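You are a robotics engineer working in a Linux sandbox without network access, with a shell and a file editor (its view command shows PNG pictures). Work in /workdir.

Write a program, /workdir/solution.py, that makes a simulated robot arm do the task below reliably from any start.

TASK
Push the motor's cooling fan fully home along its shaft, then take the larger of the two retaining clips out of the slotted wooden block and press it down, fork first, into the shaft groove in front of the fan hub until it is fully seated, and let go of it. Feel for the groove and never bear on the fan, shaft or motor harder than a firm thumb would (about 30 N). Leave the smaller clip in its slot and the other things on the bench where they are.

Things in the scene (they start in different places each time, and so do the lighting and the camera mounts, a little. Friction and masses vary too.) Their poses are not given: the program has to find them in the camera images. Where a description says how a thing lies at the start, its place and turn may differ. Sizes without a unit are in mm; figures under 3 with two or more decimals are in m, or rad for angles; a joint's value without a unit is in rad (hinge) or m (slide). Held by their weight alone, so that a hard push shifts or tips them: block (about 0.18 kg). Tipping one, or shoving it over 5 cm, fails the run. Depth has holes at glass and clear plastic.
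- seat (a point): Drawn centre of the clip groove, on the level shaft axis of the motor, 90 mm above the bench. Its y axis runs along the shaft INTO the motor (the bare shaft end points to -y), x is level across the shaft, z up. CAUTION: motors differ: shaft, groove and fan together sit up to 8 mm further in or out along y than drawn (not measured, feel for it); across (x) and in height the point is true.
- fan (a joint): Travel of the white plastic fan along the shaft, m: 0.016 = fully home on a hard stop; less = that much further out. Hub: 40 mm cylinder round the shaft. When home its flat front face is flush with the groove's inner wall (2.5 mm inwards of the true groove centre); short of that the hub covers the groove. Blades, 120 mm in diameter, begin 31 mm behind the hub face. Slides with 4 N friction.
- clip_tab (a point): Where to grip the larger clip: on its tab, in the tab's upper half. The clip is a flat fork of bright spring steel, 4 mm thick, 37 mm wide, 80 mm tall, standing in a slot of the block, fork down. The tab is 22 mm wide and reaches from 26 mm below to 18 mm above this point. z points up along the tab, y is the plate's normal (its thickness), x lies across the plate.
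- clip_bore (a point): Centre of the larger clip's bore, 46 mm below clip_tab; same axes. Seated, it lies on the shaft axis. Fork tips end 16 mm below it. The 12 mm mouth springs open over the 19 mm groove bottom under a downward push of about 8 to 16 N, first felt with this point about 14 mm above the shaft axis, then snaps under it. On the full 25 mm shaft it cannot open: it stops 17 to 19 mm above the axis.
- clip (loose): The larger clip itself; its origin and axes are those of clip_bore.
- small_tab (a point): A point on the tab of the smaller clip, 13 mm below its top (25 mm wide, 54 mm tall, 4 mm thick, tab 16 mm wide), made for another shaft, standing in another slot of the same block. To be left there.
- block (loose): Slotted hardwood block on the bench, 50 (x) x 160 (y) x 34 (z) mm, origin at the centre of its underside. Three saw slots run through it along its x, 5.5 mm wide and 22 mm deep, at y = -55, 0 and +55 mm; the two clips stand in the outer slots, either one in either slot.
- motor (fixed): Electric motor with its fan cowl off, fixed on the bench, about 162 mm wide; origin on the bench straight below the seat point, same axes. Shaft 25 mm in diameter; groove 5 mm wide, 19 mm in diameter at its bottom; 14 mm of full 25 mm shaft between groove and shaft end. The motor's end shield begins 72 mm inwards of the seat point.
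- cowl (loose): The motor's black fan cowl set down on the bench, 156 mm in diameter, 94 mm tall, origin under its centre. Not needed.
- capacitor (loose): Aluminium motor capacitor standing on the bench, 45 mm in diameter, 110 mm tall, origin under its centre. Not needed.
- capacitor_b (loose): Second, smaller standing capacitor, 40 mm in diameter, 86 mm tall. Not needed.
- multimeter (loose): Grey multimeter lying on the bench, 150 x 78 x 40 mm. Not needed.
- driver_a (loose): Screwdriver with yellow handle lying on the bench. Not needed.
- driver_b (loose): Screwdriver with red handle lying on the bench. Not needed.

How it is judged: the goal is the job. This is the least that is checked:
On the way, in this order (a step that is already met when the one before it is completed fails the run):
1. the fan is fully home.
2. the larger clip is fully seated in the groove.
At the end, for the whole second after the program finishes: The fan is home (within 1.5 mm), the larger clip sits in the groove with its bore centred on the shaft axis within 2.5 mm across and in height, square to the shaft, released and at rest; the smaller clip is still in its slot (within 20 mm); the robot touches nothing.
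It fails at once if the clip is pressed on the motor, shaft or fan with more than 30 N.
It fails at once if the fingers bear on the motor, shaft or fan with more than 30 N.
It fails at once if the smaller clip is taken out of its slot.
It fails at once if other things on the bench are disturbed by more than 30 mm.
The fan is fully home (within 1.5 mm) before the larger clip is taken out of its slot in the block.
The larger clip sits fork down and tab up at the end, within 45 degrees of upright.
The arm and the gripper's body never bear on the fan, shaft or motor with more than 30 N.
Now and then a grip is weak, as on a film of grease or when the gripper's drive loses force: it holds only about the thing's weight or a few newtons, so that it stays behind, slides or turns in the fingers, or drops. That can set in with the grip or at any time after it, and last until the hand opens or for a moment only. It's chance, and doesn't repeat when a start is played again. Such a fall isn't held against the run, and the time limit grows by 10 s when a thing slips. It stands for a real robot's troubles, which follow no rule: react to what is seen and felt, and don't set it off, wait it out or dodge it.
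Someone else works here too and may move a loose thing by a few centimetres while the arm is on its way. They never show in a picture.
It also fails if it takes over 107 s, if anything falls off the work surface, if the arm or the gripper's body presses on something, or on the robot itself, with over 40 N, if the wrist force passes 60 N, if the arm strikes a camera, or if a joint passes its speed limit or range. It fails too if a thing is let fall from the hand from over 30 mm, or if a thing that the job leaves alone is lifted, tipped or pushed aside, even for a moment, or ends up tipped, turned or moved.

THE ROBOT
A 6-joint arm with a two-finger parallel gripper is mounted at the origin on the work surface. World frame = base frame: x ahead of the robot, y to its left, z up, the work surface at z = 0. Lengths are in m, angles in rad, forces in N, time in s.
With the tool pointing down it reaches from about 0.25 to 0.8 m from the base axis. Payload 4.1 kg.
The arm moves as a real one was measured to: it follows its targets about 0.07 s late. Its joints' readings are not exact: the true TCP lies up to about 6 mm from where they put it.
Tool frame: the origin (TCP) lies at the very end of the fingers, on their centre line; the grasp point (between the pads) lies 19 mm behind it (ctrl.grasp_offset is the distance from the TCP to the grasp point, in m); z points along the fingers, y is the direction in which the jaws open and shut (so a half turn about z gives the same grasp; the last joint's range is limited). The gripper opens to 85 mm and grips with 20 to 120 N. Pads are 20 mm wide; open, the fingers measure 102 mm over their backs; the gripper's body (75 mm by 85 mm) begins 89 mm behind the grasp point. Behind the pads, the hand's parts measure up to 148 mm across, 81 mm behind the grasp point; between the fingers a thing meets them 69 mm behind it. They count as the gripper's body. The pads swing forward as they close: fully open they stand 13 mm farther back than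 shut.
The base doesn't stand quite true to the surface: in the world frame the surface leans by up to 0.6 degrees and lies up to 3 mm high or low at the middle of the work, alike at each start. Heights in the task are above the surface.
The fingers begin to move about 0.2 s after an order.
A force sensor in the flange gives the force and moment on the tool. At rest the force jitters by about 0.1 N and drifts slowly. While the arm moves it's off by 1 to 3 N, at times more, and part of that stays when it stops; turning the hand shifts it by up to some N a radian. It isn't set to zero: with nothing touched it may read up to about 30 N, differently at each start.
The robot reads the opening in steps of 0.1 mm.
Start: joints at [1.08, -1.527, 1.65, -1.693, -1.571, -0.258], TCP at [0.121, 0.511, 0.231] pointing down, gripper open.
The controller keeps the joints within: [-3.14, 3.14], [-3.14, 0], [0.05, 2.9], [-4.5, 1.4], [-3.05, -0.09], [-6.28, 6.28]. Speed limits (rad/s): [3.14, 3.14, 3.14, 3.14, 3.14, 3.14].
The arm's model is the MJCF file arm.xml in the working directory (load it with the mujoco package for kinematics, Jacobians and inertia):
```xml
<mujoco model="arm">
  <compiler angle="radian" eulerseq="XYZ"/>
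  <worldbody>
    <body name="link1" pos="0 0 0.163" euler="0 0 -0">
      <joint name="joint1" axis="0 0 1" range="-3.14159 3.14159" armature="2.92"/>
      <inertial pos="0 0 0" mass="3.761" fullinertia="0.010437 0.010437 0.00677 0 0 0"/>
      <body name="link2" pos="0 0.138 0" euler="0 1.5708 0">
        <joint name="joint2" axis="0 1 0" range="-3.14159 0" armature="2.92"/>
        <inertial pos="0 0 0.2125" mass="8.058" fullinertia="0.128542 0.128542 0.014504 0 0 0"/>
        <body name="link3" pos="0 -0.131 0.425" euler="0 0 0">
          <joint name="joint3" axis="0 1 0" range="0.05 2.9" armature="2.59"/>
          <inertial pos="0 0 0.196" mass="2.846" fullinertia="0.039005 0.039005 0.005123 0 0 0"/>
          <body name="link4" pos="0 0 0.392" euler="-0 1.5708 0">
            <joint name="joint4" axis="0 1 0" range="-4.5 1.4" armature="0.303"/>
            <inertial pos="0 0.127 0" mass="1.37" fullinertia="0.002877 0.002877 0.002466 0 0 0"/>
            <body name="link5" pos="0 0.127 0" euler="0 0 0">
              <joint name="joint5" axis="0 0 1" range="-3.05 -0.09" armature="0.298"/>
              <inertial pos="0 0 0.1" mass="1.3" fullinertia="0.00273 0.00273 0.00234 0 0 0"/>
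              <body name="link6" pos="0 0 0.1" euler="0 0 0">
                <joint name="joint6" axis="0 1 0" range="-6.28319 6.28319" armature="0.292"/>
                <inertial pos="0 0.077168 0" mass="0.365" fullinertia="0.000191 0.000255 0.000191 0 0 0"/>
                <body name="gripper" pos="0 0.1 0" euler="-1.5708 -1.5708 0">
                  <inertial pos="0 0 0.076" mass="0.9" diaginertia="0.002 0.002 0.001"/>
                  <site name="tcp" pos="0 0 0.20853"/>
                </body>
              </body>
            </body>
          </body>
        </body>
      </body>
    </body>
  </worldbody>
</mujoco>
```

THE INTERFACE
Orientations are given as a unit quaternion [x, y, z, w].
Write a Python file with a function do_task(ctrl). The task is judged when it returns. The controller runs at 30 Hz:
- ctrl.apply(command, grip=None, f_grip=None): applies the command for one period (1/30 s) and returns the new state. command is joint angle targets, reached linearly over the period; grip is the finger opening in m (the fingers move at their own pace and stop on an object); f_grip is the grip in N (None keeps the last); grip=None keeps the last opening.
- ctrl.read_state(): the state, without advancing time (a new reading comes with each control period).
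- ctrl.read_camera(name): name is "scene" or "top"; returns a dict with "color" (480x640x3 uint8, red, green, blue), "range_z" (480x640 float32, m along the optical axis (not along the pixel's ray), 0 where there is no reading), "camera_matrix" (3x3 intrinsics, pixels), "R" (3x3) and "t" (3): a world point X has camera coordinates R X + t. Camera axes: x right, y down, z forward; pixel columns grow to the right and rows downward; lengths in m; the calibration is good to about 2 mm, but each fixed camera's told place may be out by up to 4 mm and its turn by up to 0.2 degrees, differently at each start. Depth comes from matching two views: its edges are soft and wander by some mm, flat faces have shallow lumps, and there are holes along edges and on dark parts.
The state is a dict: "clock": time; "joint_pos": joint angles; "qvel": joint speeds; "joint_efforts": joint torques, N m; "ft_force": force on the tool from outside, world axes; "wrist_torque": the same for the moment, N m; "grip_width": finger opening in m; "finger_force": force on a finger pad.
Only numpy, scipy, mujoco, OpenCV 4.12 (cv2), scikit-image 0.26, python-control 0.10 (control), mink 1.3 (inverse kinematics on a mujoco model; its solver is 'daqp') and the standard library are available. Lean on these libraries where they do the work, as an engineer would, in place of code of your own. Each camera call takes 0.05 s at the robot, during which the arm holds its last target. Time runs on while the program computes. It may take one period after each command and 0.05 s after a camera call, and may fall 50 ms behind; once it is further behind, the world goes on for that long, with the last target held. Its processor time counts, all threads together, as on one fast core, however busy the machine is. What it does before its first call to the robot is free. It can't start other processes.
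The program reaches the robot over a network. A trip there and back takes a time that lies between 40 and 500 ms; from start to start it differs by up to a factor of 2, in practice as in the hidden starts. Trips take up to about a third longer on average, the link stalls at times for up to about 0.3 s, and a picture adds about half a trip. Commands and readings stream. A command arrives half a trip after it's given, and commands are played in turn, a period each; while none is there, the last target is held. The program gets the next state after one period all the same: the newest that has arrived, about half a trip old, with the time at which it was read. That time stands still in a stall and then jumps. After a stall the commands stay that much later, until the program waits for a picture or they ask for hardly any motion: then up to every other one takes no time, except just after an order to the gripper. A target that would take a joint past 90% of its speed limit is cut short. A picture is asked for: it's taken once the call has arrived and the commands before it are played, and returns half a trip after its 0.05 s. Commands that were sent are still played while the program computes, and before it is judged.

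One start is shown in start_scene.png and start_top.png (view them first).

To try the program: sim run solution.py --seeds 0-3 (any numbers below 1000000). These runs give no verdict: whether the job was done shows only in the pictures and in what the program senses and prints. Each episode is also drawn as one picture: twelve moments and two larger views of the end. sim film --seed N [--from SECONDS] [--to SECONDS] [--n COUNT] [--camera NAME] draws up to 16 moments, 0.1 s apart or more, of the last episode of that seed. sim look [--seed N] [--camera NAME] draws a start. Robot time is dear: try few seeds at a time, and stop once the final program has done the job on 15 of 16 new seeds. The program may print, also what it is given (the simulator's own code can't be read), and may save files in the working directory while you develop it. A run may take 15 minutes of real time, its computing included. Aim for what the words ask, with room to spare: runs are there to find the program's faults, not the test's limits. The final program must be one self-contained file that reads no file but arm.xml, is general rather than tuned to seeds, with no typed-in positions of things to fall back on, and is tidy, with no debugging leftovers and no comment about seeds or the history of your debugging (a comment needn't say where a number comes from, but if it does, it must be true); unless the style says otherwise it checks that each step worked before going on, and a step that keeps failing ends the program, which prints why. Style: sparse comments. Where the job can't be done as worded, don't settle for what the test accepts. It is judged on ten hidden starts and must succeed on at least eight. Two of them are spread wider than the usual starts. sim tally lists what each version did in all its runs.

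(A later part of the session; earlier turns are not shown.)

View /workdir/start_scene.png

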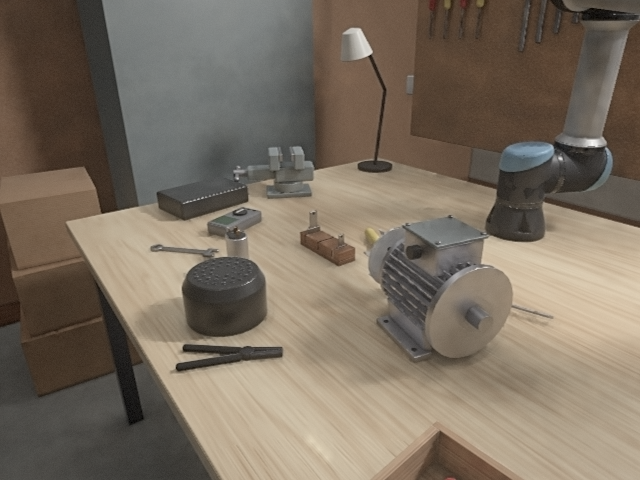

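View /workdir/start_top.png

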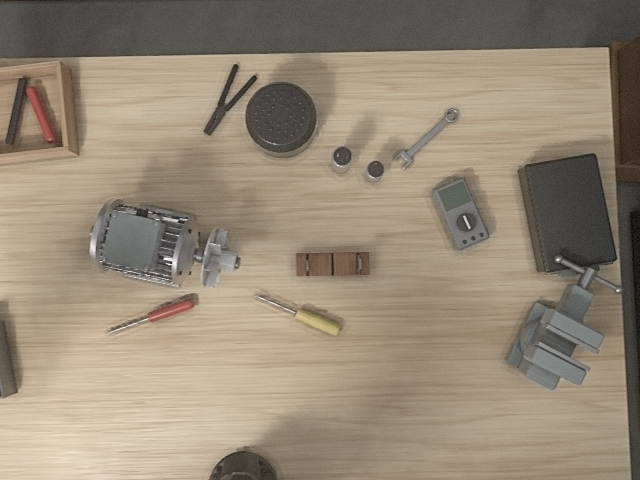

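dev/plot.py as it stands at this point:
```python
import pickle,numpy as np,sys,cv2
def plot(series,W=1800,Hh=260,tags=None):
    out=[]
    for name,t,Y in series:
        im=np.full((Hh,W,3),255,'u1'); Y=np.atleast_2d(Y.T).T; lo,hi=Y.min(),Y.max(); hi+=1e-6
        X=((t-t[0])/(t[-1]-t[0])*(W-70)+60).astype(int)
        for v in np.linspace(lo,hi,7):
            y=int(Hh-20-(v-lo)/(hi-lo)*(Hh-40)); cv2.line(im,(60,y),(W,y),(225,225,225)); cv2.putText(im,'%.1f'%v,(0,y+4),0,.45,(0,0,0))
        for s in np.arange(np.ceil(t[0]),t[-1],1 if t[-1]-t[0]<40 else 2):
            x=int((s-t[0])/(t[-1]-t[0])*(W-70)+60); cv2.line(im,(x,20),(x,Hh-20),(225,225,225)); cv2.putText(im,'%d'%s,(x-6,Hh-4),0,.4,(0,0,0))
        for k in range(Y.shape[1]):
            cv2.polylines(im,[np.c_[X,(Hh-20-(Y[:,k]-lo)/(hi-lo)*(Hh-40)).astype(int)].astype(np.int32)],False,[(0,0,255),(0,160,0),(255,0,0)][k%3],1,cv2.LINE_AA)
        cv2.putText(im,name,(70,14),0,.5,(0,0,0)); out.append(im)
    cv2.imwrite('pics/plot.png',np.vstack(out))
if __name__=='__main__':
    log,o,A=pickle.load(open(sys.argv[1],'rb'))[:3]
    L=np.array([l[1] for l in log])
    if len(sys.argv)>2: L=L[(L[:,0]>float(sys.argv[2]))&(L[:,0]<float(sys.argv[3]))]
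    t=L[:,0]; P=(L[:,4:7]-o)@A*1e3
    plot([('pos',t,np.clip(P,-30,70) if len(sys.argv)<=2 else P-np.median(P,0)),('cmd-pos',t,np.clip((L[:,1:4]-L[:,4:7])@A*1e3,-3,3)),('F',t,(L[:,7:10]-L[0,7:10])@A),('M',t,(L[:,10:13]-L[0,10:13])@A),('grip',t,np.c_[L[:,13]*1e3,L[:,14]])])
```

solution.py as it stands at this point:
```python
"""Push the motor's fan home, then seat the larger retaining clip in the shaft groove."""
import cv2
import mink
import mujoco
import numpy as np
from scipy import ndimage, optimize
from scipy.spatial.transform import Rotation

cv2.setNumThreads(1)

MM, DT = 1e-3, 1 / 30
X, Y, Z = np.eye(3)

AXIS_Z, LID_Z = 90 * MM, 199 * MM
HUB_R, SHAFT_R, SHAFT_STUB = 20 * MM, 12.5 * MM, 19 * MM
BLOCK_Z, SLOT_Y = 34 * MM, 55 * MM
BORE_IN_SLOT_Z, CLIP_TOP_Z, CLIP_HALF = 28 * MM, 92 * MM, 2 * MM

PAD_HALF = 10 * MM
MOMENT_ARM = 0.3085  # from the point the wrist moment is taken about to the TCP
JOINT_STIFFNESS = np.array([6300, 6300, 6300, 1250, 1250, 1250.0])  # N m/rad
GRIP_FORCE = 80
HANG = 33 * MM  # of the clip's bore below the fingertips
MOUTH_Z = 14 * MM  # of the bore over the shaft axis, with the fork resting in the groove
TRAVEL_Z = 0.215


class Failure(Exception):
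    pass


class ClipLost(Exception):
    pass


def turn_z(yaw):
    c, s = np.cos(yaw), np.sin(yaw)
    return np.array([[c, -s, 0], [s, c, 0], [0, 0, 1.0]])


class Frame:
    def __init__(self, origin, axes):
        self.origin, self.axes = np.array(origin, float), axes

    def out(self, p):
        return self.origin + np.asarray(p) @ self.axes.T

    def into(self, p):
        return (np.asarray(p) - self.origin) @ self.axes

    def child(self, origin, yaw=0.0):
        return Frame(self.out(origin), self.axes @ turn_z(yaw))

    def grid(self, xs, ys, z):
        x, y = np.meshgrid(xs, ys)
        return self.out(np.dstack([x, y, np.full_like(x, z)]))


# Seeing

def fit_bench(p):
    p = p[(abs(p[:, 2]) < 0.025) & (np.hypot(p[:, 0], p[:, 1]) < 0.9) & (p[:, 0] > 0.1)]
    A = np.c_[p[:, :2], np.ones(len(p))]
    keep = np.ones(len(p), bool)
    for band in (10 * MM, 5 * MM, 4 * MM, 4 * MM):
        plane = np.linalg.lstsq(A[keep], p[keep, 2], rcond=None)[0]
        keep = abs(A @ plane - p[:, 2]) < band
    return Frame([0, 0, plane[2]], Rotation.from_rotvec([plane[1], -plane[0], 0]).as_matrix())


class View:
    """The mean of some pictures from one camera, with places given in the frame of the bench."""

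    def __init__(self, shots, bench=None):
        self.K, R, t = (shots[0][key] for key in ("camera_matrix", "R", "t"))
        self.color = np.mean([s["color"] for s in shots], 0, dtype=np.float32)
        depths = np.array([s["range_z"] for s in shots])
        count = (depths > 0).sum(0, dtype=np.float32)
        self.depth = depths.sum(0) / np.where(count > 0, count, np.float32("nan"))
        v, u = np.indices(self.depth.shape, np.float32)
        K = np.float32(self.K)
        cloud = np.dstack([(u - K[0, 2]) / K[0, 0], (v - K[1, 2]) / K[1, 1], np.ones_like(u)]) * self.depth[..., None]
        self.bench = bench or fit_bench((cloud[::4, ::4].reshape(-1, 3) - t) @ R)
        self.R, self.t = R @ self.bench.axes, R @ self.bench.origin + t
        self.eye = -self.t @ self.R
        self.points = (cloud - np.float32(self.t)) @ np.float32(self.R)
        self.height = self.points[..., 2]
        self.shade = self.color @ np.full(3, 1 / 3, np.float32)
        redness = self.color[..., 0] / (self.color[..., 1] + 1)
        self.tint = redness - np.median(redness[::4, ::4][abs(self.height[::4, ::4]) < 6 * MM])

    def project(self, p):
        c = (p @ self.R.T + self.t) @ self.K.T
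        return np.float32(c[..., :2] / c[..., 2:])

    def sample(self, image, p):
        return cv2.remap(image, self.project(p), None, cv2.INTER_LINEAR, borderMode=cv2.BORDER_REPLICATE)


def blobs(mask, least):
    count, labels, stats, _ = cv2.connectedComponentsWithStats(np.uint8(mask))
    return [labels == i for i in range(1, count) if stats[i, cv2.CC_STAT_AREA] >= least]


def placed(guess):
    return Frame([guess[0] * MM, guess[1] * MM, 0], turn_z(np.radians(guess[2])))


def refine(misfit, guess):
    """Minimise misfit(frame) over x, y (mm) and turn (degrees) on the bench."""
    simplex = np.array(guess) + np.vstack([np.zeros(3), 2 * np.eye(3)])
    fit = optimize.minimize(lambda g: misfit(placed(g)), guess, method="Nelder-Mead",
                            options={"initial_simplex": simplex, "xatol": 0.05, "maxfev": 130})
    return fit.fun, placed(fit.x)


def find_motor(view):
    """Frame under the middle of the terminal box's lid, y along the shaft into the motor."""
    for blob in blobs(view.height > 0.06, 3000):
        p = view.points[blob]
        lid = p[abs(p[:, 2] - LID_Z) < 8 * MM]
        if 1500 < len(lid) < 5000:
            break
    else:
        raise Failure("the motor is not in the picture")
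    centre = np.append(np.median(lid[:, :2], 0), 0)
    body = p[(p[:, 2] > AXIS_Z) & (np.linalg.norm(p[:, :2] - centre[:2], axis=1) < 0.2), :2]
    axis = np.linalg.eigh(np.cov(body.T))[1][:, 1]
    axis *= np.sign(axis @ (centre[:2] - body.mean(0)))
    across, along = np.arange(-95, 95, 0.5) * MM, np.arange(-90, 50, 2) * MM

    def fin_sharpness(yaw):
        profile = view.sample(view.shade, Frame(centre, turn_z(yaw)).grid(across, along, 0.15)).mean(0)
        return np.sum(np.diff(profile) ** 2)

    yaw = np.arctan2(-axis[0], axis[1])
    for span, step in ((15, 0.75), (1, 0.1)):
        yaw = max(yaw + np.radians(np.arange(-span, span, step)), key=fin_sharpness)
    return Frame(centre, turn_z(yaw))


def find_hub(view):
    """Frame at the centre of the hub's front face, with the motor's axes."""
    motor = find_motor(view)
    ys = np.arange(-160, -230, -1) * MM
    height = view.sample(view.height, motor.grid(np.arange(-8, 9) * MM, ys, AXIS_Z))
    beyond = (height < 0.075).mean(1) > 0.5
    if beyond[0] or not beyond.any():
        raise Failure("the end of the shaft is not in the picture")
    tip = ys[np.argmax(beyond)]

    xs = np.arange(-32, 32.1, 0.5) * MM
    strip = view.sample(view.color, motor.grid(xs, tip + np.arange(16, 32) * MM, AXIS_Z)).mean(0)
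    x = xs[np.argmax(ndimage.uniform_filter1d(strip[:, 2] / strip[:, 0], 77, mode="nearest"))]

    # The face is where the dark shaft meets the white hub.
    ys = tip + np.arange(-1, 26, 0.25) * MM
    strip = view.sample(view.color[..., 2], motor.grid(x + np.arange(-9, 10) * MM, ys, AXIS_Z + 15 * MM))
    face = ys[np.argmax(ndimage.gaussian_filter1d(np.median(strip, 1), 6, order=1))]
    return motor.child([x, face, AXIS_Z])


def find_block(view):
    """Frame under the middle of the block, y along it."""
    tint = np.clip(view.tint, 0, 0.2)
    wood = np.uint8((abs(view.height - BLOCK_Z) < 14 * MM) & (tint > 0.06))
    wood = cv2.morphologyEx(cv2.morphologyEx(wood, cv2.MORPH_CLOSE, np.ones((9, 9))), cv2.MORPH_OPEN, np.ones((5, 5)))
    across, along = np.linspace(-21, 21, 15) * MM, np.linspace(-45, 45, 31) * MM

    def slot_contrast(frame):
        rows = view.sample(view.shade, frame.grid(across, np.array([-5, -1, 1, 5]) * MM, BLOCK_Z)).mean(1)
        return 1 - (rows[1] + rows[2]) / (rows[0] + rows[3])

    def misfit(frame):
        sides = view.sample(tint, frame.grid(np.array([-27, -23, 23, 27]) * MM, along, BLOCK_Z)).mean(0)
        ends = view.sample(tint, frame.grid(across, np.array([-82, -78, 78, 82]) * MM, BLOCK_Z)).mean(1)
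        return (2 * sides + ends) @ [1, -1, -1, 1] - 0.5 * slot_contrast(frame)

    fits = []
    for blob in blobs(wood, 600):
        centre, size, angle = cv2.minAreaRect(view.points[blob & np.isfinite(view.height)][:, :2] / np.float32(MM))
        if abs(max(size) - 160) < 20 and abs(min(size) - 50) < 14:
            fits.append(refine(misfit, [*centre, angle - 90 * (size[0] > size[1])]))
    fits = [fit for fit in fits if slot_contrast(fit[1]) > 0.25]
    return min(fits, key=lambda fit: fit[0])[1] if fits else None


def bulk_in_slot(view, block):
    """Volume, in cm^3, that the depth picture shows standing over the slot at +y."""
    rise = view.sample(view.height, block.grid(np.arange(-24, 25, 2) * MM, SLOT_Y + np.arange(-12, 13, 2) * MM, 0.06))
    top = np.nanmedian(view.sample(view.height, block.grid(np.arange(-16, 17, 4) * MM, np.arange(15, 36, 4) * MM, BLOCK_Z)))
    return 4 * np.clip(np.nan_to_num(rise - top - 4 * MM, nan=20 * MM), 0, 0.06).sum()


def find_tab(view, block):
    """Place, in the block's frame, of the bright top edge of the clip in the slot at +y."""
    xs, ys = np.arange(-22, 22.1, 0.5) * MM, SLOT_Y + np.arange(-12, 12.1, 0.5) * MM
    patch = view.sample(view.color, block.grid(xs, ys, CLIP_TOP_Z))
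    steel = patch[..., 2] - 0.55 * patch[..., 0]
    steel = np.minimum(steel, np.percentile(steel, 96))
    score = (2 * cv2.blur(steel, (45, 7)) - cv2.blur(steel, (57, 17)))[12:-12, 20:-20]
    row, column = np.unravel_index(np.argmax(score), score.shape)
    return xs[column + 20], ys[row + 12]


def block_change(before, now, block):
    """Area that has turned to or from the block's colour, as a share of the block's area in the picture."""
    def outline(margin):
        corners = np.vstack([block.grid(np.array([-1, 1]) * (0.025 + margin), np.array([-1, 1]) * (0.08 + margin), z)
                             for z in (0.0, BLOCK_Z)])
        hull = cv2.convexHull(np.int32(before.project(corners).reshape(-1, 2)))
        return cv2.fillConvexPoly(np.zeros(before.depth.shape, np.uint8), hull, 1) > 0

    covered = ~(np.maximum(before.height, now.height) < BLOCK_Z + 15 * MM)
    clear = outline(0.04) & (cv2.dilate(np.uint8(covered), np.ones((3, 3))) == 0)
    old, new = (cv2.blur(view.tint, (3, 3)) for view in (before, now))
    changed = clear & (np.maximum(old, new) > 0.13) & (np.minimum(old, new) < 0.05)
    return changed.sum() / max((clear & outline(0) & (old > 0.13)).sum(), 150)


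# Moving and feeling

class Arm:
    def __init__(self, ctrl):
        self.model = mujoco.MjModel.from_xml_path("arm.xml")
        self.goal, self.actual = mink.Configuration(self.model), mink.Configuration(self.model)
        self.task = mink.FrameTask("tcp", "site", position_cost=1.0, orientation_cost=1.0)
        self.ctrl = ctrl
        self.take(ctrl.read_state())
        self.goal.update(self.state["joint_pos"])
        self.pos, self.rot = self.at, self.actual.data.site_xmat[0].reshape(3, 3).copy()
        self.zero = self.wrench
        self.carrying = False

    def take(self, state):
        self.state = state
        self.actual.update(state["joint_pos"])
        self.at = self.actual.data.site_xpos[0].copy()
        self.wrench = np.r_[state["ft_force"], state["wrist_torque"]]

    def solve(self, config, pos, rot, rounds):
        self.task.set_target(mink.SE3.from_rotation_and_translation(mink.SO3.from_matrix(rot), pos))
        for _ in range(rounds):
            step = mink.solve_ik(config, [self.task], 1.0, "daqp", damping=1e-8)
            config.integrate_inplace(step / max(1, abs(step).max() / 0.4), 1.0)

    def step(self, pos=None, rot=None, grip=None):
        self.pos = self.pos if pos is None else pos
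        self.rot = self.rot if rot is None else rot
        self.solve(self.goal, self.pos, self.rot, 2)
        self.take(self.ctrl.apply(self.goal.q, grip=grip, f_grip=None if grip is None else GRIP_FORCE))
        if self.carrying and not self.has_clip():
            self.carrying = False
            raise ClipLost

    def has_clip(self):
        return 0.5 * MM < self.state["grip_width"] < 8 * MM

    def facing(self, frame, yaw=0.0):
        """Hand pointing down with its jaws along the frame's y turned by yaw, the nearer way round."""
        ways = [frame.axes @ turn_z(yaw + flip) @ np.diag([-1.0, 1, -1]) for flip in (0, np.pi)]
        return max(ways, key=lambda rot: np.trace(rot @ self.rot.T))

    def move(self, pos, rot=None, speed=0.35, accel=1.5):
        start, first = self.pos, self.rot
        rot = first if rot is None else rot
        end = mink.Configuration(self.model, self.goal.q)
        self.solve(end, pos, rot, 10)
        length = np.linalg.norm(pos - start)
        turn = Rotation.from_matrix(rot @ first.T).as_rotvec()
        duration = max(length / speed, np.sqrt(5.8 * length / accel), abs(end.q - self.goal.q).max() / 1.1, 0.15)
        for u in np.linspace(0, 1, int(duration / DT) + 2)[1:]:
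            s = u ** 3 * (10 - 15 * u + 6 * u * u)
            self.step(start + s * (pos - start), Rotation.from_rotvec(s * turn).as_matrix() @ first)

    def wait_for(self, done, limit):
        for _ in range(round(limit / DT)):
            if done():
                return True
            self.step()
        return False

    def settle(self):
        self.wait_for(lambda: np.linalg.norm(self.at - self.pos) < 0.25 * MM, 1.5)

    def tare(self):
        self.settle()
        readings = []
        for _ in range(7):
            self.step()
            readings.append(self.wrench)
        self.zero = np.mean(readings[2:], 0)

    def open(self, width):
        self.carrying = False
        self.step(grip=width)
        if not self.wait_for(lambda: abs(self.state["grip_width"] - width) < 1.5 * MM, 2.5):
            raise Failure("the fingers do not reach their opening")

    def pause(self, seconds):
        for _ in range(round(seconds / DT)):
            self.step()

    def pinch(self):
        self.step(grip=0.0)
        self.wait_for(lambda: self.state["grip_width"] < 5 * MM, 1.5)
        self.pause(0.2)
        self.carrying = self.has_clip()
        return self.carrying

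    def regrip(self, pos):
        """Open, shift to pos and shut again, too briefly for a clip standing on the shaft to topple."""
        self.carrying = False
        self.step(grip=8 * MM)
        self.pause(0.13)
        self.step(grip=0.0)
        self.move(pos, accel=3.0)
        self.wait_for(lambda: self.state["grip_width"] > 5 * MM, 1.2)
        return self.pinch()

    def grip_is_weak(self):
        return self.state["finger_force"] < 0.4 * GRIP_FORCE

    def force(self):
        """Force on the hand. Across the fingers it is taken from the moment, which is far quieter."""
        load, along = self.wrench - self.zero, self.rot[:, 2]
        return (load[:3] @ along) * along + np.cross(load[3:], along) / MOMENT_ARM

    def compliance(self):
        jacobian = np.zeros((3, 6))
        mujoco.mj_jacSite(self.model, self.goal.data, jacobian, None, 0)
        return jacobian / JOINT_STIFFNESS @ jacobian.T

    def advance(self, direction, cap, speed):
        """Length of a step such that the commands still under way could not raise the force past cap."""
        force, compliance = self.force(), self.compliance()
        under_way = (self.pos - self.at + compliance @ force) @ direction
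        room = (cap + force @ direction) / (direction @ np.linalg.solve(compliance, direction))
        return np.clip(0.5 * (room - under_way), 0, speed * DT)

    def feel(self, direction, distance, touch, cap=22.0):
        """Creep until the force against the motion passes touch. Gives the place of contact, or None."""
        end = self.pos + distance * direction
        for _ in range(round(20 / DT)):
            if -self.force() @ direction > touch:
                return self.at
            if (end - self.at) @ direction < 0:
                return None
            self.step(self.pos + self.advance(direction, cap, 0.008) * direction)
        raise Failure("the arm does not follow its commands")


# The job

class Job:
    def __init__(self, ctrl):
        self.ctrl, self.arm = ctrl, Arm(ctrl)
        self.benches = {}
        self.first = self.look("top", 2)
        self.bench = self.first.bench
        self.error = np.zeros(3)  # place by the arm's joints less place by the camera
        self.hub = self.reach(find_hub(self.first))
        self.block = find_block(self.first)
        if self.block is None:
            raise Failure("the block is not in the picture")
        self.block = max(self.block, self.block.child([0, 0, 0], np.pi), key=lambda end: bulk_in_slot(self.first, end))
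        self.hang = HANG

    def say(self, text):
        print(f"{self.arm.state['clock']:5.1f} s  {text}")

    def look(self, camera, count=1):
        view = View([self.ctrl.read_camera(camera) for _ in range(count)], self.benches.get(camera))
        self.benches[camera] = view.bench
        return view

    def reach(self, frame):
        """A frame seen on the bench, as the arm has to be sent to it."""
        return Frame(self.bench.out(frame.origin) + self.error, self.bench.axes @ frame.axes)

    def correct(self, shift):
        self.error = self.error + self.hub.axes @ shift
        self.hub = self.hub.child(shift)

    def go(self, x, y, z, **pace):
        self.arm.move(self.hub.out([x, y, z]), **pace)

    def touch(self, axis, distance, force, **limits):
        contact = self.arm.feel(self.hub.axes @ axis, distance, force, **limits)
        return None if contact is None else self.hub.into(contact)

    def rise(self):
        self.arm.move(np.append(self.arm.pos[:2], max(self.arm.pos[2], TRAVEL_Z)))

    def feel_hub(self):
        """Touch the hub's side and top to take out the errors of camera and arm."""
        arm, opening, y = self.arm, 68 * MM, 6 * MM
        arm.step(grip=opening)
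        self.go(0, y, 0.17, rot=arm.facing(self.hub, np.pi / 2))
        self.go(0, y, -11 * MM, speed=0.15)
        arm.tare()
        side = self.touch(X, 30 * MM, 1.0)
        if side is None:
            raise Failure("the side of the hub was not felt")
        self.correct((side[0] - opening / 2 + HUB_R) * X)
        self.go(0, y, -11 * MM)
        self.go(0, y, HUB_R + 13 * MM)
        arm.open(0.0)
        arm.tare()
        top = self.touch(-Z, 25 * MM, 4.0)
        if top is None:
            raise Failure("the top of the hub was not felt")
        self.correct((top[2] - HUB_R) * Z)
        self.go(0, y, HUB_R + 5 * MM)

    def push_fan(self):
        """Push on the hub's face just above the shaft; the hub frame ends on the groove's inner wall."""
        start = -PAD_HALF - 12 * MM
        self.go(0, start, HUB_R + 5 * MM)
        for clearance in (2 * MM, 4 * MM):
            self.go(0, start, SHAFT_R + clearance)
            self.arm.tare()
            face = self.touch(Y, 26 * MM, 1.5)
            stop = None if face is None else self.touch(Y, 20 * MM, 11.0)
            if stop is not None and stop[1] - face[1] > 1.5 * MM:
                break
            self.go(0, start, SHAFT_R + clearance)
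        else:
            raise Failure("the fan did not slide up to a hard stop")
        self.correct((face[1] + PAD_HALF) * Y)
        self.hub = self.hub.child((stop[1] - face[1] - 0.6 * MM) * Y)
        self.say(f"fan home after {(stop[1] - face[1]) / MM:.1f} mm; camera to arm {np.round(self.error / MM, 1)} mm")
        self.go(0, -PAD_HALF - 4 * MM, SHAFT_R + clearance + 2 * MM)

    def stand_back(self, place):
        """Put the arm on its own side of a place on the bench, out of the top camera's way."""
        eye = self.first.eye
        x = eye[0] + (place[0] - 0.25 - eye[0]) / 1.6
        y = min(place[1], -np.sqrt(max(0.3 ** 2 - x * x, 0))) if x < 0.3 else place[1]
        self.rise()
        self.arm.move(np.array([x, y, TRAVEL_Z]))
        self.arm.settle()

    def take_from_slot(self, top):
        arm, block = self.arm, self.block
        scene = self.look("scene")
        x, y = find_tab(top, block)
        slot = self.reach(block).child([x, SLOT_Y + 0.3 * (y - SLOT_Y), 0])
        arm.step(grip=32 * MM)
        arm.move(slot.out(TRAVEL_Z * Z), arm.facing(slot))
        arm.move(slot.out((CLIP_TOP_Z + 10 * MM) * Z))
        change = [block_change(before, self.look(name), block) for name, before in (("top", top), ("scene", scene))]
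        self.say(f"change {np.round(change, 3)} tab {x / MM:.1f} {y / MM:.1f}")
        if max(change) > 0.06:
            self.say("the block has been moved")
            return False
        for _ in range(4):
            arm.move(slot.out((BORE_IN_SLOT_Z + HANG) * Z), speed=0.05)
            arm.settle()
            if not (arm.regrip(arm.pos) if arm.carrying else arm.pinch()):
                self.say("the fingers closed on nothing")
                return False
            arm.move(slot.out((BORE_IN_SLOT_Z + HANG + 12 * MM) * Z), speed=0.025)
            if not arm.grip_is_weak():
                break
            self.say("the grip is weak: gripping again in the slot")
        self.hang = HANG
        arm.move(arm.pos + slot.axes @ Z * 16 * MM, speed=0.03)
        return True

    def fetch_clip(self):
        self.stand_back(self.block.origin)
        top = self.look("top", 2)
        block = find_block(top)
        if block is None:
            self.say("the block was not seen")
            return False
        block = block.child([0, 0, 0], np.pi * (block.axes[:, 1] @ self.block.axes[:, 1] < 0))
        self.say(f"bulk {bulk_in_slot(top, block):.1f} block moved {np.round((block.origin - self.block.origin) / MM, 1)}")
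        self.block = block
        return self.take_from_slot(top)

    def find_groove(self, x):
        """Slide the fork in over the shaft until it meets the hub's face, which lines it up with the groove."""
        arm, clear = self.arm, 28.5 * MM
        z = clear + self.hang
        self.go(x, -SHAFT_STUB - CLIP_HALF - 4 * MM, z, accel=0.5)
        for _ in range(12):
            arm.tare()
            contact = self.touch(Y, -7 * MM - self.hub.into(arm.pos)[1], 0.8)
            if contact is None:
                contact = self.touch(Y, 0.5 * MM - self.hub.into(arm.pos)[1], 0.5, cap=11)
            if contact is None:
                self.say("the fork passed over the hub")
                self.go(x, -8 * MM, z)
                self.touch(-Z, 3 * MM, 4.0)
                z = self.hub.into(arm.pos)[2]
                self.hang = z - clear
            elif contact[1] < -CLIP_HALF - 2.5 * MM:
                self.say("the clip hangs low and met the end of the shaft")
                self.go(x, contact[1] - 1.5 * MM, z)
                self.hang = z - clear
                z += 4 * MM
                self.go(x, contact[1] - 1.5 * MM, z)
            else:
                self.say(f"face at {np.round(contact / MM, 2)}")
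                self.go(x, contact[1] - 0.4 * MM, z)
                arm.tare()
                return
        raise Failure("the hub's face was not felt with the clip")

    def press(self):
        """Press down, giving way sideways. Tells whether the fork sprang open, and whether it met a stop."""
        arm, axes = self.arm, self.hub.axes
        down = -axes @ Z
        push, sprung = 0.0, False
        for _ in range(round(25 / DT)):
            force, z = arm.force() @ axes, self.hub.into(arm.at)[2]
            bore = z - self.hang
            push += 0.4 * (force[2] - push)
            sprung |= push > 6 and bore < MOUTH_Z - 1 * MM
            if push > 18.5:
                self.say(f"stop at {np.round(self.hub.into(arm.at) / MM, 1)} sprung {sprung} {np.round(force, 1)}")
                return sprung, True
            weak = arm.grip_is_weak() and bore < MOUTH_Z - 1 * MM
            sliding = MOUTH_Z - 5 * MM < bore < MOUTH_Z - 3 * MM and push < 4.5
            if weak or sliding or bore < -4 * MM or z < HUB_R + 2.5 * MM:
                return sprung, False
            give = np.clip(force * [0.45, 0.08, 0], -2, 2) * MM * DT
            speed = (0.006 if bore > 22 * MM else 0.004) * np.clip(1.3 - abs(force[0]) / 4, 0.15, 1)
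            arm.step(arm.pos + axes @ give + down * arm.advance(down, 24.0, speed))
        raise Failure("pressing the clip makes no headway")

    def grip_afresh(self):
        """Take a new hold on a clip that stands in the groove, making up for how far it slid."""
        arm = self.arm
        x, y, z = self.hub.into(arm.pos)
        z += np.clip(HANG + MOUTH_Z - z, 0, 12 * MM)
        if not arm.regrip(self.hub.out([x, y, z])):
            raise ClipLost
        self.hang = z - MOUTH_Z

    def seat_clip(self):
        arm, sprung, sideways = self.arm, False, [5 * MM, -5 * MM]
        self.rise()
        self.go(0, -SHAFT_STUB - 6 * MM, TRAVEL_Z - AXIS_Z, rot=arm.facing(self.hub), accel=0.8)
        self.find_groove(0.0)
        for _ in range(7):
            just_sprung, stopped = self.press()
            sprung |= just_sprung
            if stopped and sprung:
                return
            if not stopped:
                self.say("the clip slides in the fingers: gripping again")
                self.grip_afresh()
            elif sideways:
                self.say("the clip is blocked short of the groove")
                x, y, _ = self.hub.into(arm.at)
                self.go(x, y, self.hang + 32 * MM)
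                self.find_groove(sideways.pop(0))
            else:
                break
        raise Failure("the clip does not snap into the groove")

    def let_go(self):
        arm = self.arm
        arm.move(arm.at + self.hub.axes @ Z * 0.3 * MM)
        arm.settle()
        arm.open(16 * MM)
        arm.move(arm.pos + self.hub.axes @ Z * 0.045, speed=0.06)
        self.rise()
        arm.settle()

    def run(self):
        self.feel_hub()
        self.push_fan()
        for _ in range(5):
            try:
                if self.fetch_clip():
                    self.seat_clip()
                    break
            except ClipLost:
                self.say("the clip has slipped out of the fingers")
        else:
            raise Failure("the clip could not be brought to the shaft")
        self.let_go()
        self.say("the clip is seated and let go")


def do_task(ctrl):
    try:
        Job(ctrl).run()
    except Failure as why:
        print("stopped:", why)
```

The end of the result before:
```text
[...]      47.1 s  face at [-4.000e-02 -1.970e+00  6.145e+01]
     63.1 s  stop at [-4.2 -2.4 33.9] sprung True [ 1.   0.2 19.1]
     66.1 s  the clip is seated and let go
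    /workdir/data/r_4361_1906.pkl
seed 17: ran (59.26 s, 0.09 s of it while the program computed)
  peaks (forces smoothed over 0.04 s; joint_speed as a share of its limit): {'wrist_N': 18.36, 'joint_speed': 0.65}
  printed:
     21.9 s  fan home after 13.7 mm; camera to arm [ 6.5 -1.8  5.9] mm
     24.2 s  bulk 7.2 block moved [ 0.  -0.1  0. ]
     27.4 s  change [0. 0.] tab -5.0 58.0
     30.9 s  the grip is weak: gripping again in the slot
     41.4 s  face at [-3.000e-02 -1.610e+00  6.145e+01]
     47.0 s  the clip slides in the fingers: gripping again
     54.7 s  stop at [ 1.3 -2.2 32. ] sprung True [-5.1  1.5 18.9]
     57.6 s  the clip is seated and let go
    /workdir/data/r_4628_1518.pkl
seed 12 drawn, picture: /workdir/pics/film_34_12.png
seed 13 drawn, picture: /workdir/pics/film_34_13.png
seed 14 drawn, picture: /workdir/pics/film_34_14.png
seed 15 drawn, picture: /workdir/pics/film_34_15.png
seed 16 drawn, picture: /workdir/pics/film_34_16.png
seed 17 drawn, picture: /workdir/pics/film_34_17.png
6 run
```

```bash
cd /workdir; python - <<'E'
import pickle,glob,sys
sys.path.insert(0,'.')
from solution import *
R=[]
for f in sorted(glob.glob('data/r_*')):
    log,o,A,pics=pickle.load(open(f,'rb'))
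    v=View([pics[0][2],pics[1][2]]);h=find_hub(v);w=v.bench.out(h.origin); s=View([pics[4][2]])
    R.append([(o[2]-w[2])*1e3,v.bench.out([.5,-.1,0])[2]*1e3,w[2]*1e3-90,s.bench.out(h.origin)[2]*1e3-90,o[2]*1e3-90,o[0],o[1]])
R=np.array(R);np.set_printoptions(precision=2,suppress=True);print(R);print(R.mean(0),R.std(0))
E
python dev/plot.py data/r_4628_1518.pkl 28 56.3
```

View /workdir/pics/plot.png

```text
[[ 5.16 -2.27 -0.55  1.18  4.61  0.62  0.08]
 [ 5.5  -3.17 -2.18  6.25  3.33  0.5   0.01]
 [ 1.53  1.29  3.12  3.48  4.64  0.54  0.14]
 [ 0.65  2.8   3.06 -1.81  3.71  0.65 -0.05]
 [ 1.63  0.64  0.54 -1.56  2.18  0.45 -0.1 ]
 [ 5.55 -2.42 -1.78 -2.7   3.77  0.63 -0.04]
 [ 6.81 -3.53 -2.62  4.14  4.19  0.64  0.01]
 [10.39 -6.88 -5.75 -4.15  4.64  0.56  0.13]
 [-0.8   3.28  3.11 -5.69  2.31  0.47 -0.1 ]
 [ 4.77 -2.24 -0.7   2.72  4.07  0.55  0.06]
 [ 2.2   0.12  0.66 -3.81  2.86  0.46 -0.02]
 [ 5.97 -2.33 -1.16  0.09  4.81  0.69  0.05]
 [ 0.03  2.47  3.16  0.66  3.18  0.5   0.01]
 [ 1.92  0.82  2.19 -1.07  4.12  0.51  0.1 ]
 [ 6.41 -3.15 -1.36 -1.09  5.06  0.69  0.07]
 [ 6.07 -3.02 -3.2  -1.76  2.86  0.58 -0.11]
 [ 5.95 -3.49 -3.02 -1.25  2.93  0.45 -0.01]
 [-1.14  3.46  4.72 -0.5   3.58  0.6  -0.04]]
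[ 3.81 -0.98 -0.1  -0.38  3.71  0.56  0.01] [3.06 2.84 2.77 2.97 0.85 0.08 0.07]
```

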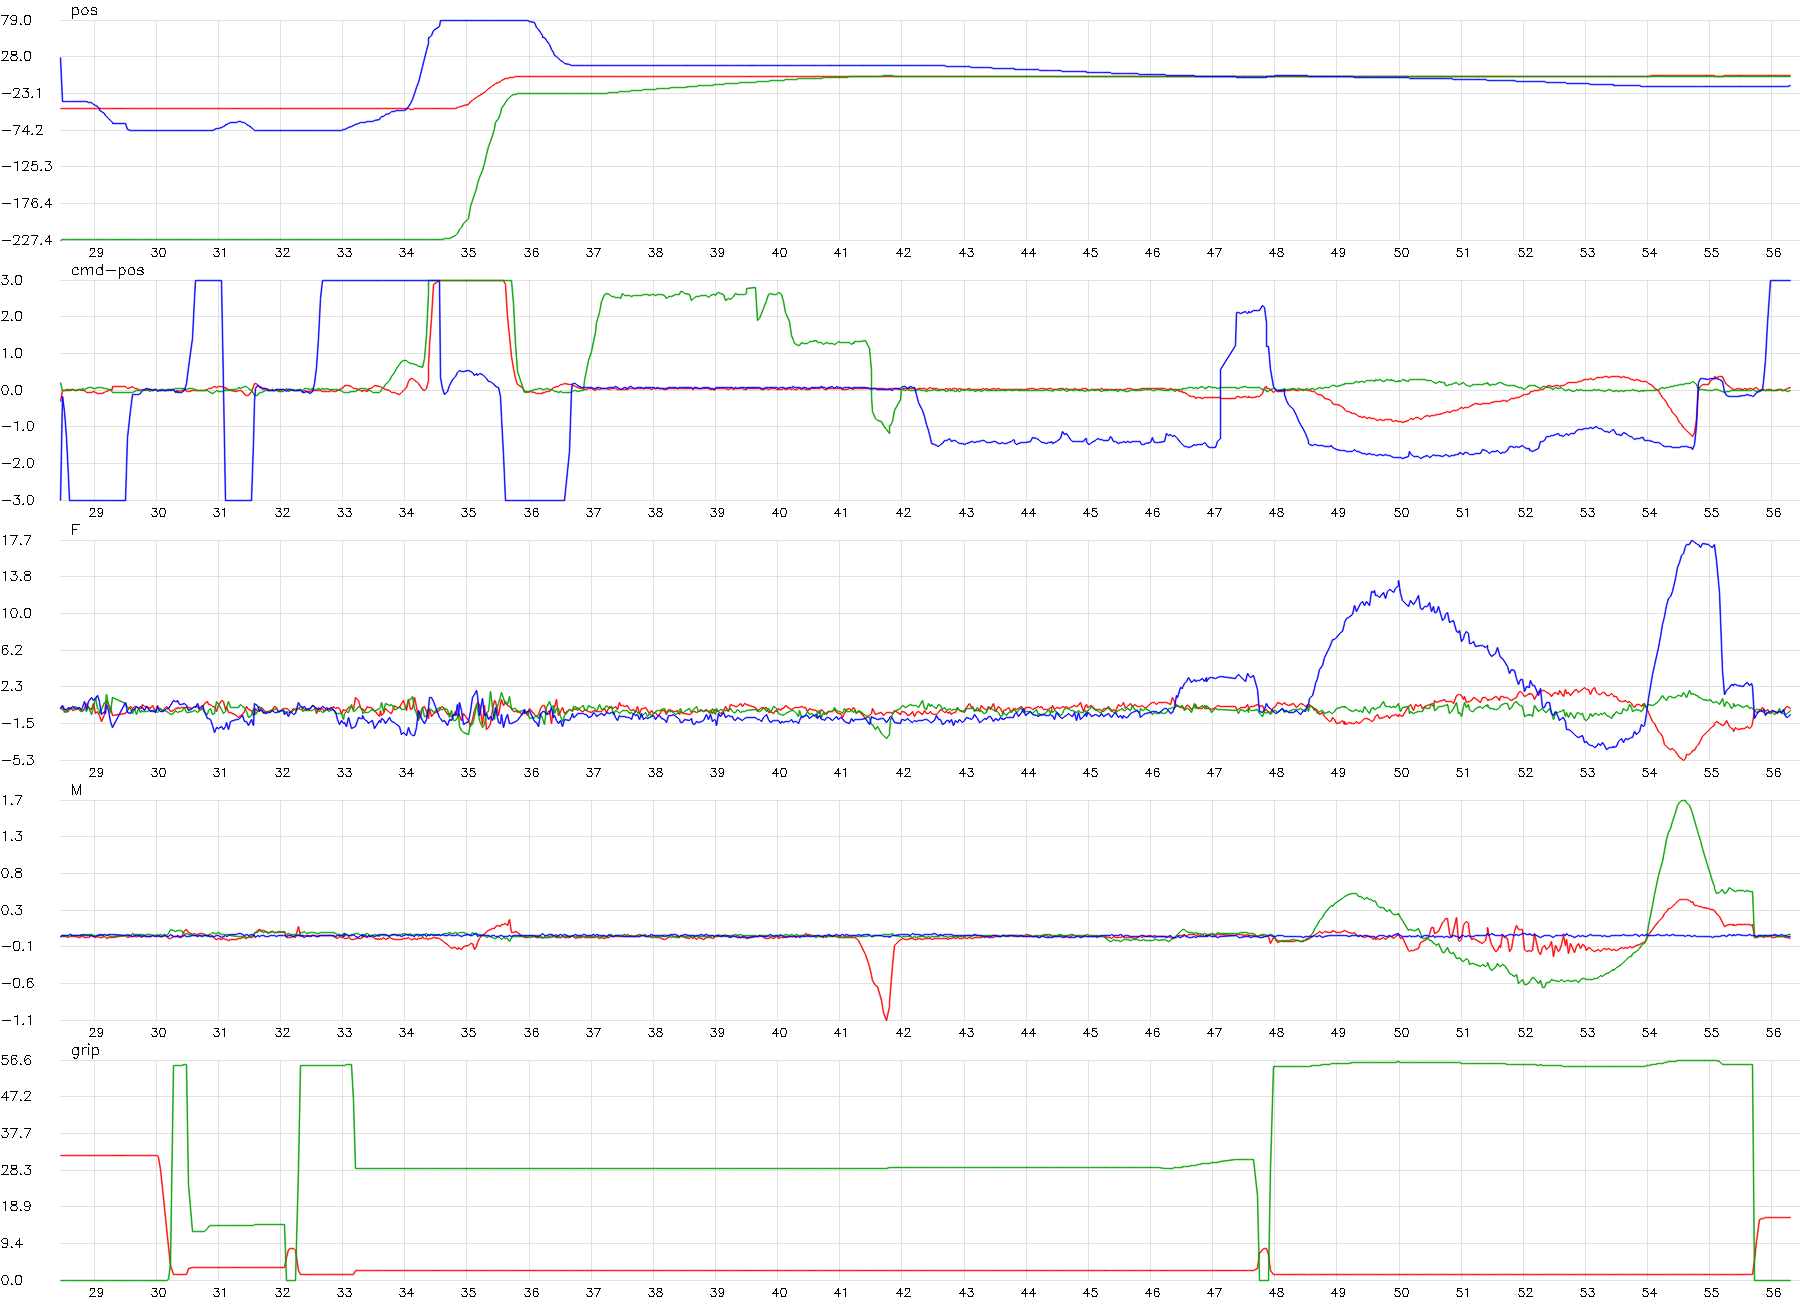

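```bash
cd /workdir; python - <<'E'
s=open('solution.py').read()
def rep(a,b,new):
    global s
    i=s.index(a); j=s.index(b,i); s=s[:i]+new+s[j:]
def sub(a,b):
    global s
    assert a in s,a
    s=s.replace(a,b)
rep("def blobs(","def find_hub",'''def find_motor(view):
    """Frame under the middle of the terminal box's lid, y along the shaft into the motor."""
    _, labels, stats, _ = cv2.connectedComponentsWithStats(np.uint8(abs(view.height - LID_Z) < 10 * MM))
    areas = stats[1:, cv2.CC_STAT_AREA]
    if not len(areas) or areas.max() < 1500:
        raise Failure("the motor is not in the picture")
    centre = np.append(np.median(view.points[labels == 1 + areas.argmax()][:, :2], 0), 0)

    # The fan gives the heading roughly, the cooling fins exactly.
    dx, dy, _ = (centre - view.points[abs(view.height - 0.13) < 0.03]).T
    fan = abs(np.hypot(dx, dy) - 0.15) < 0.03
    counts, edges = np.histogram(np.arctan2(-dx, dy)[fan], 360, (-np.pi, np.pi))
    yaw = edges[np.argmax(ndimage.gaussian_filter1d(np.float64(counts), 12, mode="wrap"))]
    across, along = np.arange(-95, 95, 0.5) * MM, np.arange(-90, 50, 2) * MM

    def fin_sharpness(yaw):
        profile = view.sample(view.shade, Frame(centre, turn_z(yaw)).grid(across, along, 0.15)).mean(0)
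        return np.sum(np.diff(profile) ** 2)

    for span, step in ((15, 0.75), (1, 0.1)):
        yaw = max(yaw + np.radians(np.arange(-span, span, step)), key=fin_sharpness)
    return Frame(centre, turn_z(yaw))


''')
rep("def find_block(","def bulk_in_slot",'''def find_block(view):
    """Frame under the middle of the block, y along it; None if it isn't seen."""
    tint = np.clip(view.tint, 0, 0.2)
    wood = np.float32((abs(view.height - BLOCK_Z) < 14 * MM) & (view.tint > 0.06) & (view.tint < 0.6))
    xs, ys = np.arange(150, 900, 3) * MM, np.arange(-750, 450, 3) * MM
    plan = view.sample(wood, Frame([0, 0, 0], np.eye(3)).grid(xs, ys, BLOCK_Z))
    u, v = np.meshgrid(*2 * [np.arange(-99, 100, 3)])

    def best_place(degrees):
        c, s = np.cos(np.radians(degrees)), np.sin(np.radians(degrees))
        outside = np.maximum(abs(c * u + s * v) - 25, abs(c * v - s * u) - 80)
        _, score, _, (i, j) = cv2.minMaxLoc(cv2.filter2D(plan, -1, np.float32(np.clip(-outside / 2, -1, 1) * (outside < 12))))
        return score, [xs[i] / MM, ys[j] / MM, degrees]

    across, along = np.linspace(-21, 21, 15) * MM, np.linspace(-45, 45, 31) * MM

    def placed(guess):
        return Frame([guess[0] * MM, guess[1] * MM, 0], turn_z(np.radians(guess[2])))

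    def slot_contrast(frame):
        rows = view.sample(view.shade, frame.grid(across, np.array([-5, -1, 1, 5]) * MM, BLOCK_Z)).mean(1)
        return 1 - (rows[1] + rows[2]) / (rows[0] + rows[3])

    def misfit(guess):
        frame = placed(guess)
        sides = view.sample(tint, frame.grid(np.array([-27, -23, 23, 27]) * MM, along, BLOCK_Z)).mean(0)
        ends = view.sample(tint, frame.grid(across, np.array([-82, -78, 78, 82]) * MM, BLOCK_Z)).mean(1)
        return (2 * sides + ends) @ [1, -1, -1, 1] - 0.5 * slot_contrast(frame)

    guess = np.array(max(map(best_place, range(-90, 90, 5)))[1])
    lengthwise = placed(guess).axes[:, 1]
    guess = min((guess + shift * lengthwise for shift in range(-24, 25, 2)), key=misfit)
    fit = optimize.minimize(misfit, guess, method="Nelder-Mead", options={
        "initial_simplex": guess + np.vstack([np.zeros(3), 2 * np.eye(3)]), "xatol": 0.05, "maxfev": 130})
    return placed(fit.x) if slot_contrast(placed(fit.x)) > 0.2 else None


''')
sub('''"""Place, in the block's frame, of the bright top edge of the clip in the slot at +y."""''','''"""Place along the slot at +y of the clip in it, from its bright top edge."""''')
sub('''    row, column = np.unravel_index(np.argmax(score), score.shape)
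    return xs[column + 20], ys[row + 12]
''','''    return xs[20 + score.max(0).argmax()]
''')
sub("GRIP_FORCE = 80","GRIP_FORCE, FULL_GRIP_FORCE = 80, 120")
sub('''        self.carrying = False

    def take''','''        self.carrying, self.squeeze = False, GRIP_FORCE

    def take''')
sub('''        self.take(self.ctrl.apply(self.goal.q, grip=grip, f_grip=None if grip is None else GRIP_FORCE))
''','''        if grip is not None:
            self.squeeze = GRIP_FORCE
        elif self.carrying and self.grip_is_weak() and self.squeeze < FULL_GRIP_FORCE:
            grip, self.squeeze = 0.0, FULL_GRIP_FORCE
        self.take(self.ctrl.apply(self.goal.q, grip=grip, f_grip=None if grip is None else self.squeeze))
''')
sub('''        return 0.5 * MM < self.state["grip_width"] < 8 * MM''','''        width = self.state["grip_width"]
        return width < 8 * MM and (width > 0.5 * MM or self.state["finger_force"] > 20)''')
sub("< 0.4 * GRIP_FORCE","< 0.55 * GRIP_FORCE")
sub('''        self.error = np.zeros(3)  # place by the arm's joints less place by the camera
        self.hub = self.reach(find_hub(self.first))
''','''        hub = find_hub(self.first)
        # Place by the arm's joints less place by the camera; the bench's height is known better than it is seen.
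        self.error = (AXIS_Z - self.bench.out(hub.origin)[2]) * Z
        self.hub = self.reach(hub)
''')
sub("self.go(0, y, HUB_R + 13 * MM)","self.go(0, y, HUB_R + 12 * MM)")
sub("self.touch(Y, 26 * MM, 1.5)","self.touch(Y, 30 * MM, 1.5)")
rep("    def take_from_slot","    def find_groove",'''    def find_slot(self):
        """Bring the open fingers over the larger clip, and see that the block has stayed where it was."""
        arm, last = self.arm, None
        for _ in range(4):
            self.stand_back(self.block.origin)
            before = {"top": self.look("top", 2), "scene": self.look("scene")}
            block = find_block(before["top"])
            if block is None:
                self.say("the block is not seen")
                self.block = self.block.child(self.block.axes.T @ X * -0.05)
                continue
            self.block = block.child([0, 0, 0], np.pi * (block.axes[:, 1] @ self.block.axes[:, 1] < 0))
            slot = self.reach(self.block).child([find_tab(before["top"], self.block), SLOT_Y, 0])
            arm.step(grip=32 * MM)
            arm.move(slot.out(TRAVEL_Z * Z), arm.facing(slot))
            arm.move(slot.out((CLIP_TOP_Z + 10 * MM) * Z))
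            if last is not None and np.linalg.norm(slot.origin - last.origin) < 3 * MM:
                return slot
            if all(block_change(view, self.look(name), self.block) < 0.03 for name, view in before.items()):
                return slot
            self.say("the block seems to have been moved: looking again")
            last = slot
        raise Failure("the block cannot be found at rest")

    def take_clip(self):
        arm, slot = self.arm, self.find_slot()
        hold = BORE_IN_SLOT_Z + HANG
        for _ in range(4):
            arm.move(slot.out(hold * Z), speed=0.05)
            arm.settle()
            if not (arm.regrip(arm.pos) if arm.carrying else arm.pinch()):
                return False
            arm.move(slot.out((hold + 18 * MM) * Z), speed=0.02)
            if not arm.grip_is_weak():
                break
            self.say("the grip is weak: gripping again in the slot")
        self.hang = HANG
        arm.move(slot.out((hold + 32 * MM) * Z), speed=0.03, accel=0.5)
        return True

''')
sub('''    def rise(self):
        self.arm.move(np.append(self.arm.pos[:2], max(self.arm.pos[2], TRAVEL_Z)))''','''    def rise(self):
        self.arm.move(np.append(self.arm.pos[:2], TRAVEL_Z), accel=0.7 if self.arm.carrying else 1.5)''')
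sub('''                self.say(f"face at {np.round(contact / MM, 2)}")\n''','')
rep("    def press(self)","    def grip_afresh",'''    def press(self):
        """Press down, giving way sideways. True at a hard stop, False if the clip slides in the fingers."""
        arm, axes = self.arm, self.hub.axes
        down, push = -axes @ Z, 0.0
        for _ in range(round(25 / DT)):
            force, z = arm.force() @ axes, self.hub.into(arm.at)[2]
            bore = z - self.hang
            push += 0.4 * (force[2] - push)
            self.sprung |= push > 6 and bore < MOUTH_Z - 1 * MM
            self.snapped |= self.sprung and push < 2
            limit = 18.5 if self.snapped else 22.0
            if push > limit:
                return True
            weak = arm.grip_is_weak() and bore < MOUTH_Z - 1 * MM
            sliding = MOUTH_Z - 5 * MM < bore < MOUTH_Z - 3 * MM and push < 4.5
            if weak or sliding or bore < -4 * MM or z < HUB_R + 2.5 * MM:
                return False
            give = np.clip(force * [0.45, 0.08, 0], -2, 2) * MM * DT
            speed = (0.006 if bore > 22 * MM else 0.004) * np.clip(1.3 - abs(force[0]) / 4, 0.15, 1)
            arm.step(arm.pos + axes @ give + down * arm.advance(down, limit + 4.5, speed))
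        raise Failure("pressing the clip makes no headway")

''')
rep("    def seat_clip(self)","    def let_go",'''    def seat_clip(self):
        arm, sideways = self.arm, [5 * MM, -5 * MM]
        self.rise()
        self.go(0, -SHAFT_STUB - 6 * MM, TRAVEL_Z - AXIS_Z, rot=arm.facing(self.hub), accel=0.8)
        self.find_groove(0.0)
        for _ in range(8):
            if not self.press():
                self.say("the clip slides in the fingers: gripping again")
                self.grip_afresh()
            elif self.snapped:
                self.say(f"the clip snapped in and stopped {(self.hub.into(arm.at)[2] - self.hang) / MM:+.1f} mm from the axis")
                return
            elif sideways:
                self.say("the clip is blocked short of the groove")
                x, y, _ = self.hub.into(arm.at)
                self.go(x, y, self.hang + 32 * MM)
                self.find_groove(sideways.pop(0))
            else:
                break
        raise Failure("the clip does not snap into the groove")

''')
sub('''        arm, clear = self.arm, 28.5 * MM
''','''        arm, clear = self.arm, 28.5 * MM
        self.sprung = self.snapped = False
''')
sub('''        self.hang = HANG

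    def say''','''        self.hang, self.sprung, self.snapped = HANG, False, False

    def say''')
rep("    def run(self)","def do_task",'''    def run(self):
        self.feel_hub()
        self.push_fan()
        misses = 0
        for _ in range(5):
            try:
                if self.take_clip():
                    self.seat_clip()
                    self.let_go()
                    self.say("done")
                    return
                self.say("the fingers closed on nothing")
                misses += 1
                if misses == 2:
                    break
            except ClipLost:
                self.say("the clip has slipped out of the fingers")
        self.rise()
        raise Failure("the larger clip is no longer in its slot, or will not stay in the fingers")


''')
sub('''; camera to arm {np.round(self.error / MM, 1)} mm")''','")')
open('solution.py','w').write(s)
E
cat > dev/p4.py <<'E'
import pickle,glob,sys,time
sys.path.insert(0,'.')
from solution import *
S=[pickle.load(open(f,'rb'))['top'][:2] for f in sorted(glob.glob('data/g*'))]
for f in sorted(glob.glob('data/r_*')):
    p=pickle.load(open(f,'rb'))[3]; S+= [[p[0][2],p[1][2]],[p[2][2],p[3][2]]]
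yaw=lambda F:round(np.degrees(np.arctan2(F.axes[1,0],F.axes[0,0])),1)
for k,sh in enumerate(S):
    t=time.process_time();v=View(sh);b=find_block(v);t1=time.process_time()-t
    try: m=find_motor(v);h=find_hub(v); hs=(yaw(h),np.round(m.into(h.origin)[:2]*1e3,1))
    except Failure as e: hs=e
    ends=[b,b.child([0,0,0],np.pi)]; e=max(ends,key=lambda e:bulk_in_slot(v,e))
    print(k,np.round(b.origin[:2]*1e3,1),yaw(e),[round(float(bulk_in_slot(v,e)),1) for e in ends],round(find_tab(v,e)*1e3,1),*np.atleast_1d(np.array(hs,object)),round(t1,2))
E
python dev/p4.py
```

```text
0 [ 484.6 -148.7] -132.9 [0.9, 8.0] -1.5 -14.0 [   1.  -174.2] 0.18
1 [ 502.7 -385. ] -18.1 [6.7, 1.6] -0.5 12.8 [   4. -187.] 0.17
2 [ 403.9 -411.4] 158.5 [1.0, 11.8] 3.0 -11.8 [  -1.  -180.2] 0.16
3 [ 539.2 -193.2] 175.5 [1.4, 5.6] 6.0 -5.9 [   3.  -178.3] 0.15
4 [ 446.7 -249.3] -166.0 [1.7, 9.4] -3.0 -12.3 [  -1. -182.] 0.15
5 [ 529.8 -319.2] -147.3 [1.0, 10.2] -2.0 -6.3 [   2.  -193.2] 0.16
6 [ 438.2 -388.8] 141.0 [1.0, 9.8] -2.0 -3.6 [  -3.5 -177. ] 0.16
7 [ 370.5 -317.1] 5.6 [7.5, 1.0] -4.0 -8.0 [   0.5 -182.3] 0.15
8 [ 486.2 -231.8] 176.3 [0.8, 5.9] 0.5 8.0 [   0.5 -178.2] 0.15
9 [ 592.7 -354.3] 12.8 [6.8, 1.0] -1.0 7.8 [   2.  -179.3] 0.15
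10 [ 588.1 -190.5] 16.9 [6.8, 0.7] -0.5 -10.1 [  -0. -185.] 0.15
11 [ 444.6 -204.8] -157.9 [0.5, 4.9] 4.5 -13.4 [   0.5 -187. ] 0.16
12 [ 502.7 -385. ] -18.1 [6.7, 1.6] -0.5 12.8 [   4. -187.] 0.16
13 [ 502.6 -385. ] -18.1 [5.5, 2.1] -0.5 12.8 [   3.5 -174.8] 0.16
14 [ 446.7 -249.3] -166.0 [1.7, 9.4] -3.0 -12.3 [  -1. -182.] 0.16
15 [ 446.7 -249.5] -166.2 [1.3, 9.7] -2.5 -12.3 [  -2.  -169.5] 0.16
16 [ 370.5 -317.1] 5.6 [7.5, 1.0] -4.0 -8.0 [   0.5 -182.3] 0.15
17 [ 370.4 -317. ] 5.6 [6.4, 1.1] -3.5 -8.0 [   0.5 -174.5] 0.16
18 [ 470.9 -293.4] -170.1 [1.2, 7.8] 5.5 -13.0 [   2.5 -185.5] 0.16
19 [ 470.5 -293.3] -170.0 [1.6, 8.7] 5.5 -13.0 [   1.5 -171.8] 0.16
20 [ 444.6 -204.8] -157.9 [0.5, 4.9] 4.5 -13.4 [   0.5 -187. ] 0.16
21 [ 444.5 -204.6] -157.8 [1.0, 6.4] 4.0 -13.4 [   0.  -178.2] 0.16
22 [ 592.7 -354.3] 12.8 [6.8, 1.0] -1.0 7.8 [   2.  -179.3] 0.16
23 [ 592.7 -354.5] 12.6 [7.7, 0.8] -1.0 7.7 [   2.5 -169.2] 0.15
24 [ 529.8 -319.2] -147.3 [1.0, 10.2] -2.0 -6.3 [   2.  -193.2] 0.16
25 [ 529.4 -319.1] -148.4 [1.1, 10.4] -3.5 -6.2 [   0.5 -180. ] 0.15
26 [ 472.8 -366.5] -168.6 [0.7, 9.6] -0.5 -4.3 [   0.  -185.2] 0.16
27 [ 471.8 -366.7] -169.9 [1.0, 10.4] -2.5 -4.5 [  -0.5 -169. ] 0.16
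28 [ 403.9 -411.4] 158.5 [1.0, 11.8] 3.0 -11.8 [  -1.  -180.2] 0.16
29 [ 403.9 -411.3] 158.5 [1.1, 10.8] 3.0 -11.8 [   0. -170.] 0.16
30 [ 484.6 -148.7] -132.9 [0.9, 8.0] -1.5 -14.0 [   1.  -174.2] 0.15
31 [ 484.6 -148.7] -132.9 [0.2, 8.1] -1.5 -14.0 [   1.  -165.5] 0.15
32 [ 415.9 -274.8] -174.4 [1.6, 7.6] 1.5 -9.4 [  -0.5 -186.7] 0.15
33 [ 415.9 -274.8] -174.9 [1.8, 7.4] 0.5 -9.3 [  -2.  -174.5] 0.15
34 [ 539.2 -193.2] 175.5 [1.4, 5.6] 6.0 -5.9 [   3.  -178.3] 0.16
35 [ 539.1 -193.3] 175.5 [0.5, 6.2] 6.0 -5.9 [   2.  -168.5] 0.16
36 [ 486.2 -231.8] 176.3 [0.8, 5.9] 0.5 8.0 [   0.5 -178.2] 0.15
37 [ 486.3 -231.7] 176.1 [0.9, 5.1] 0.0 7.9 [   0. -166.] 0.16
38 [ 450.9 -231. ] -167.7 [0.6, 6.2] 1.5 10.4 [  -0.5 -181.5] 0.16
39 [ 451.4 -230.8] -167.8 [0.7, 6.5] 2.5 10.5 [  -1.  -170.2] 0.16
40 [ 588.1 -190.5] 16.9 [6.8, 0.7] -0.5 -10.1 [  -0. -185.] 0.16
41 [ 587.9 -190.8] 17.1 [5.7, 0.8] 0.0 -10.0 [  -0.5 -171. ] 0.16
42 [ 512.7 -273.8] 170.9 [1.8, 7.1] -5.0 -4.0 [  -0.5 -191.2] 0.15
43 [ 512.8 -273.8] 170.9 [1.4, 7.2] -5.0 -4.0 [  -1.5 -177.3] 0.15
44 [ 438.2 -388.8] 141.0 [1.0, 9.8] -2.0 -3.6 [  -3.5 -177. ] 0.16
45 [ 438.3 -388.9] 140.8 [0.9, 8.9] -2.5 -3.5 [  -2.  -165.5] 0.16
46 [ 545.2 -315.5] -151.5 [1.1, 8.5] -0.5 -6.8 [  -0.5 -188. ] 0.15
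47 [ 545.4 -315.6] -151.0 [0.7, 7.3] 0.0 -6.7 [  -1.  -179.5] 0.15
```

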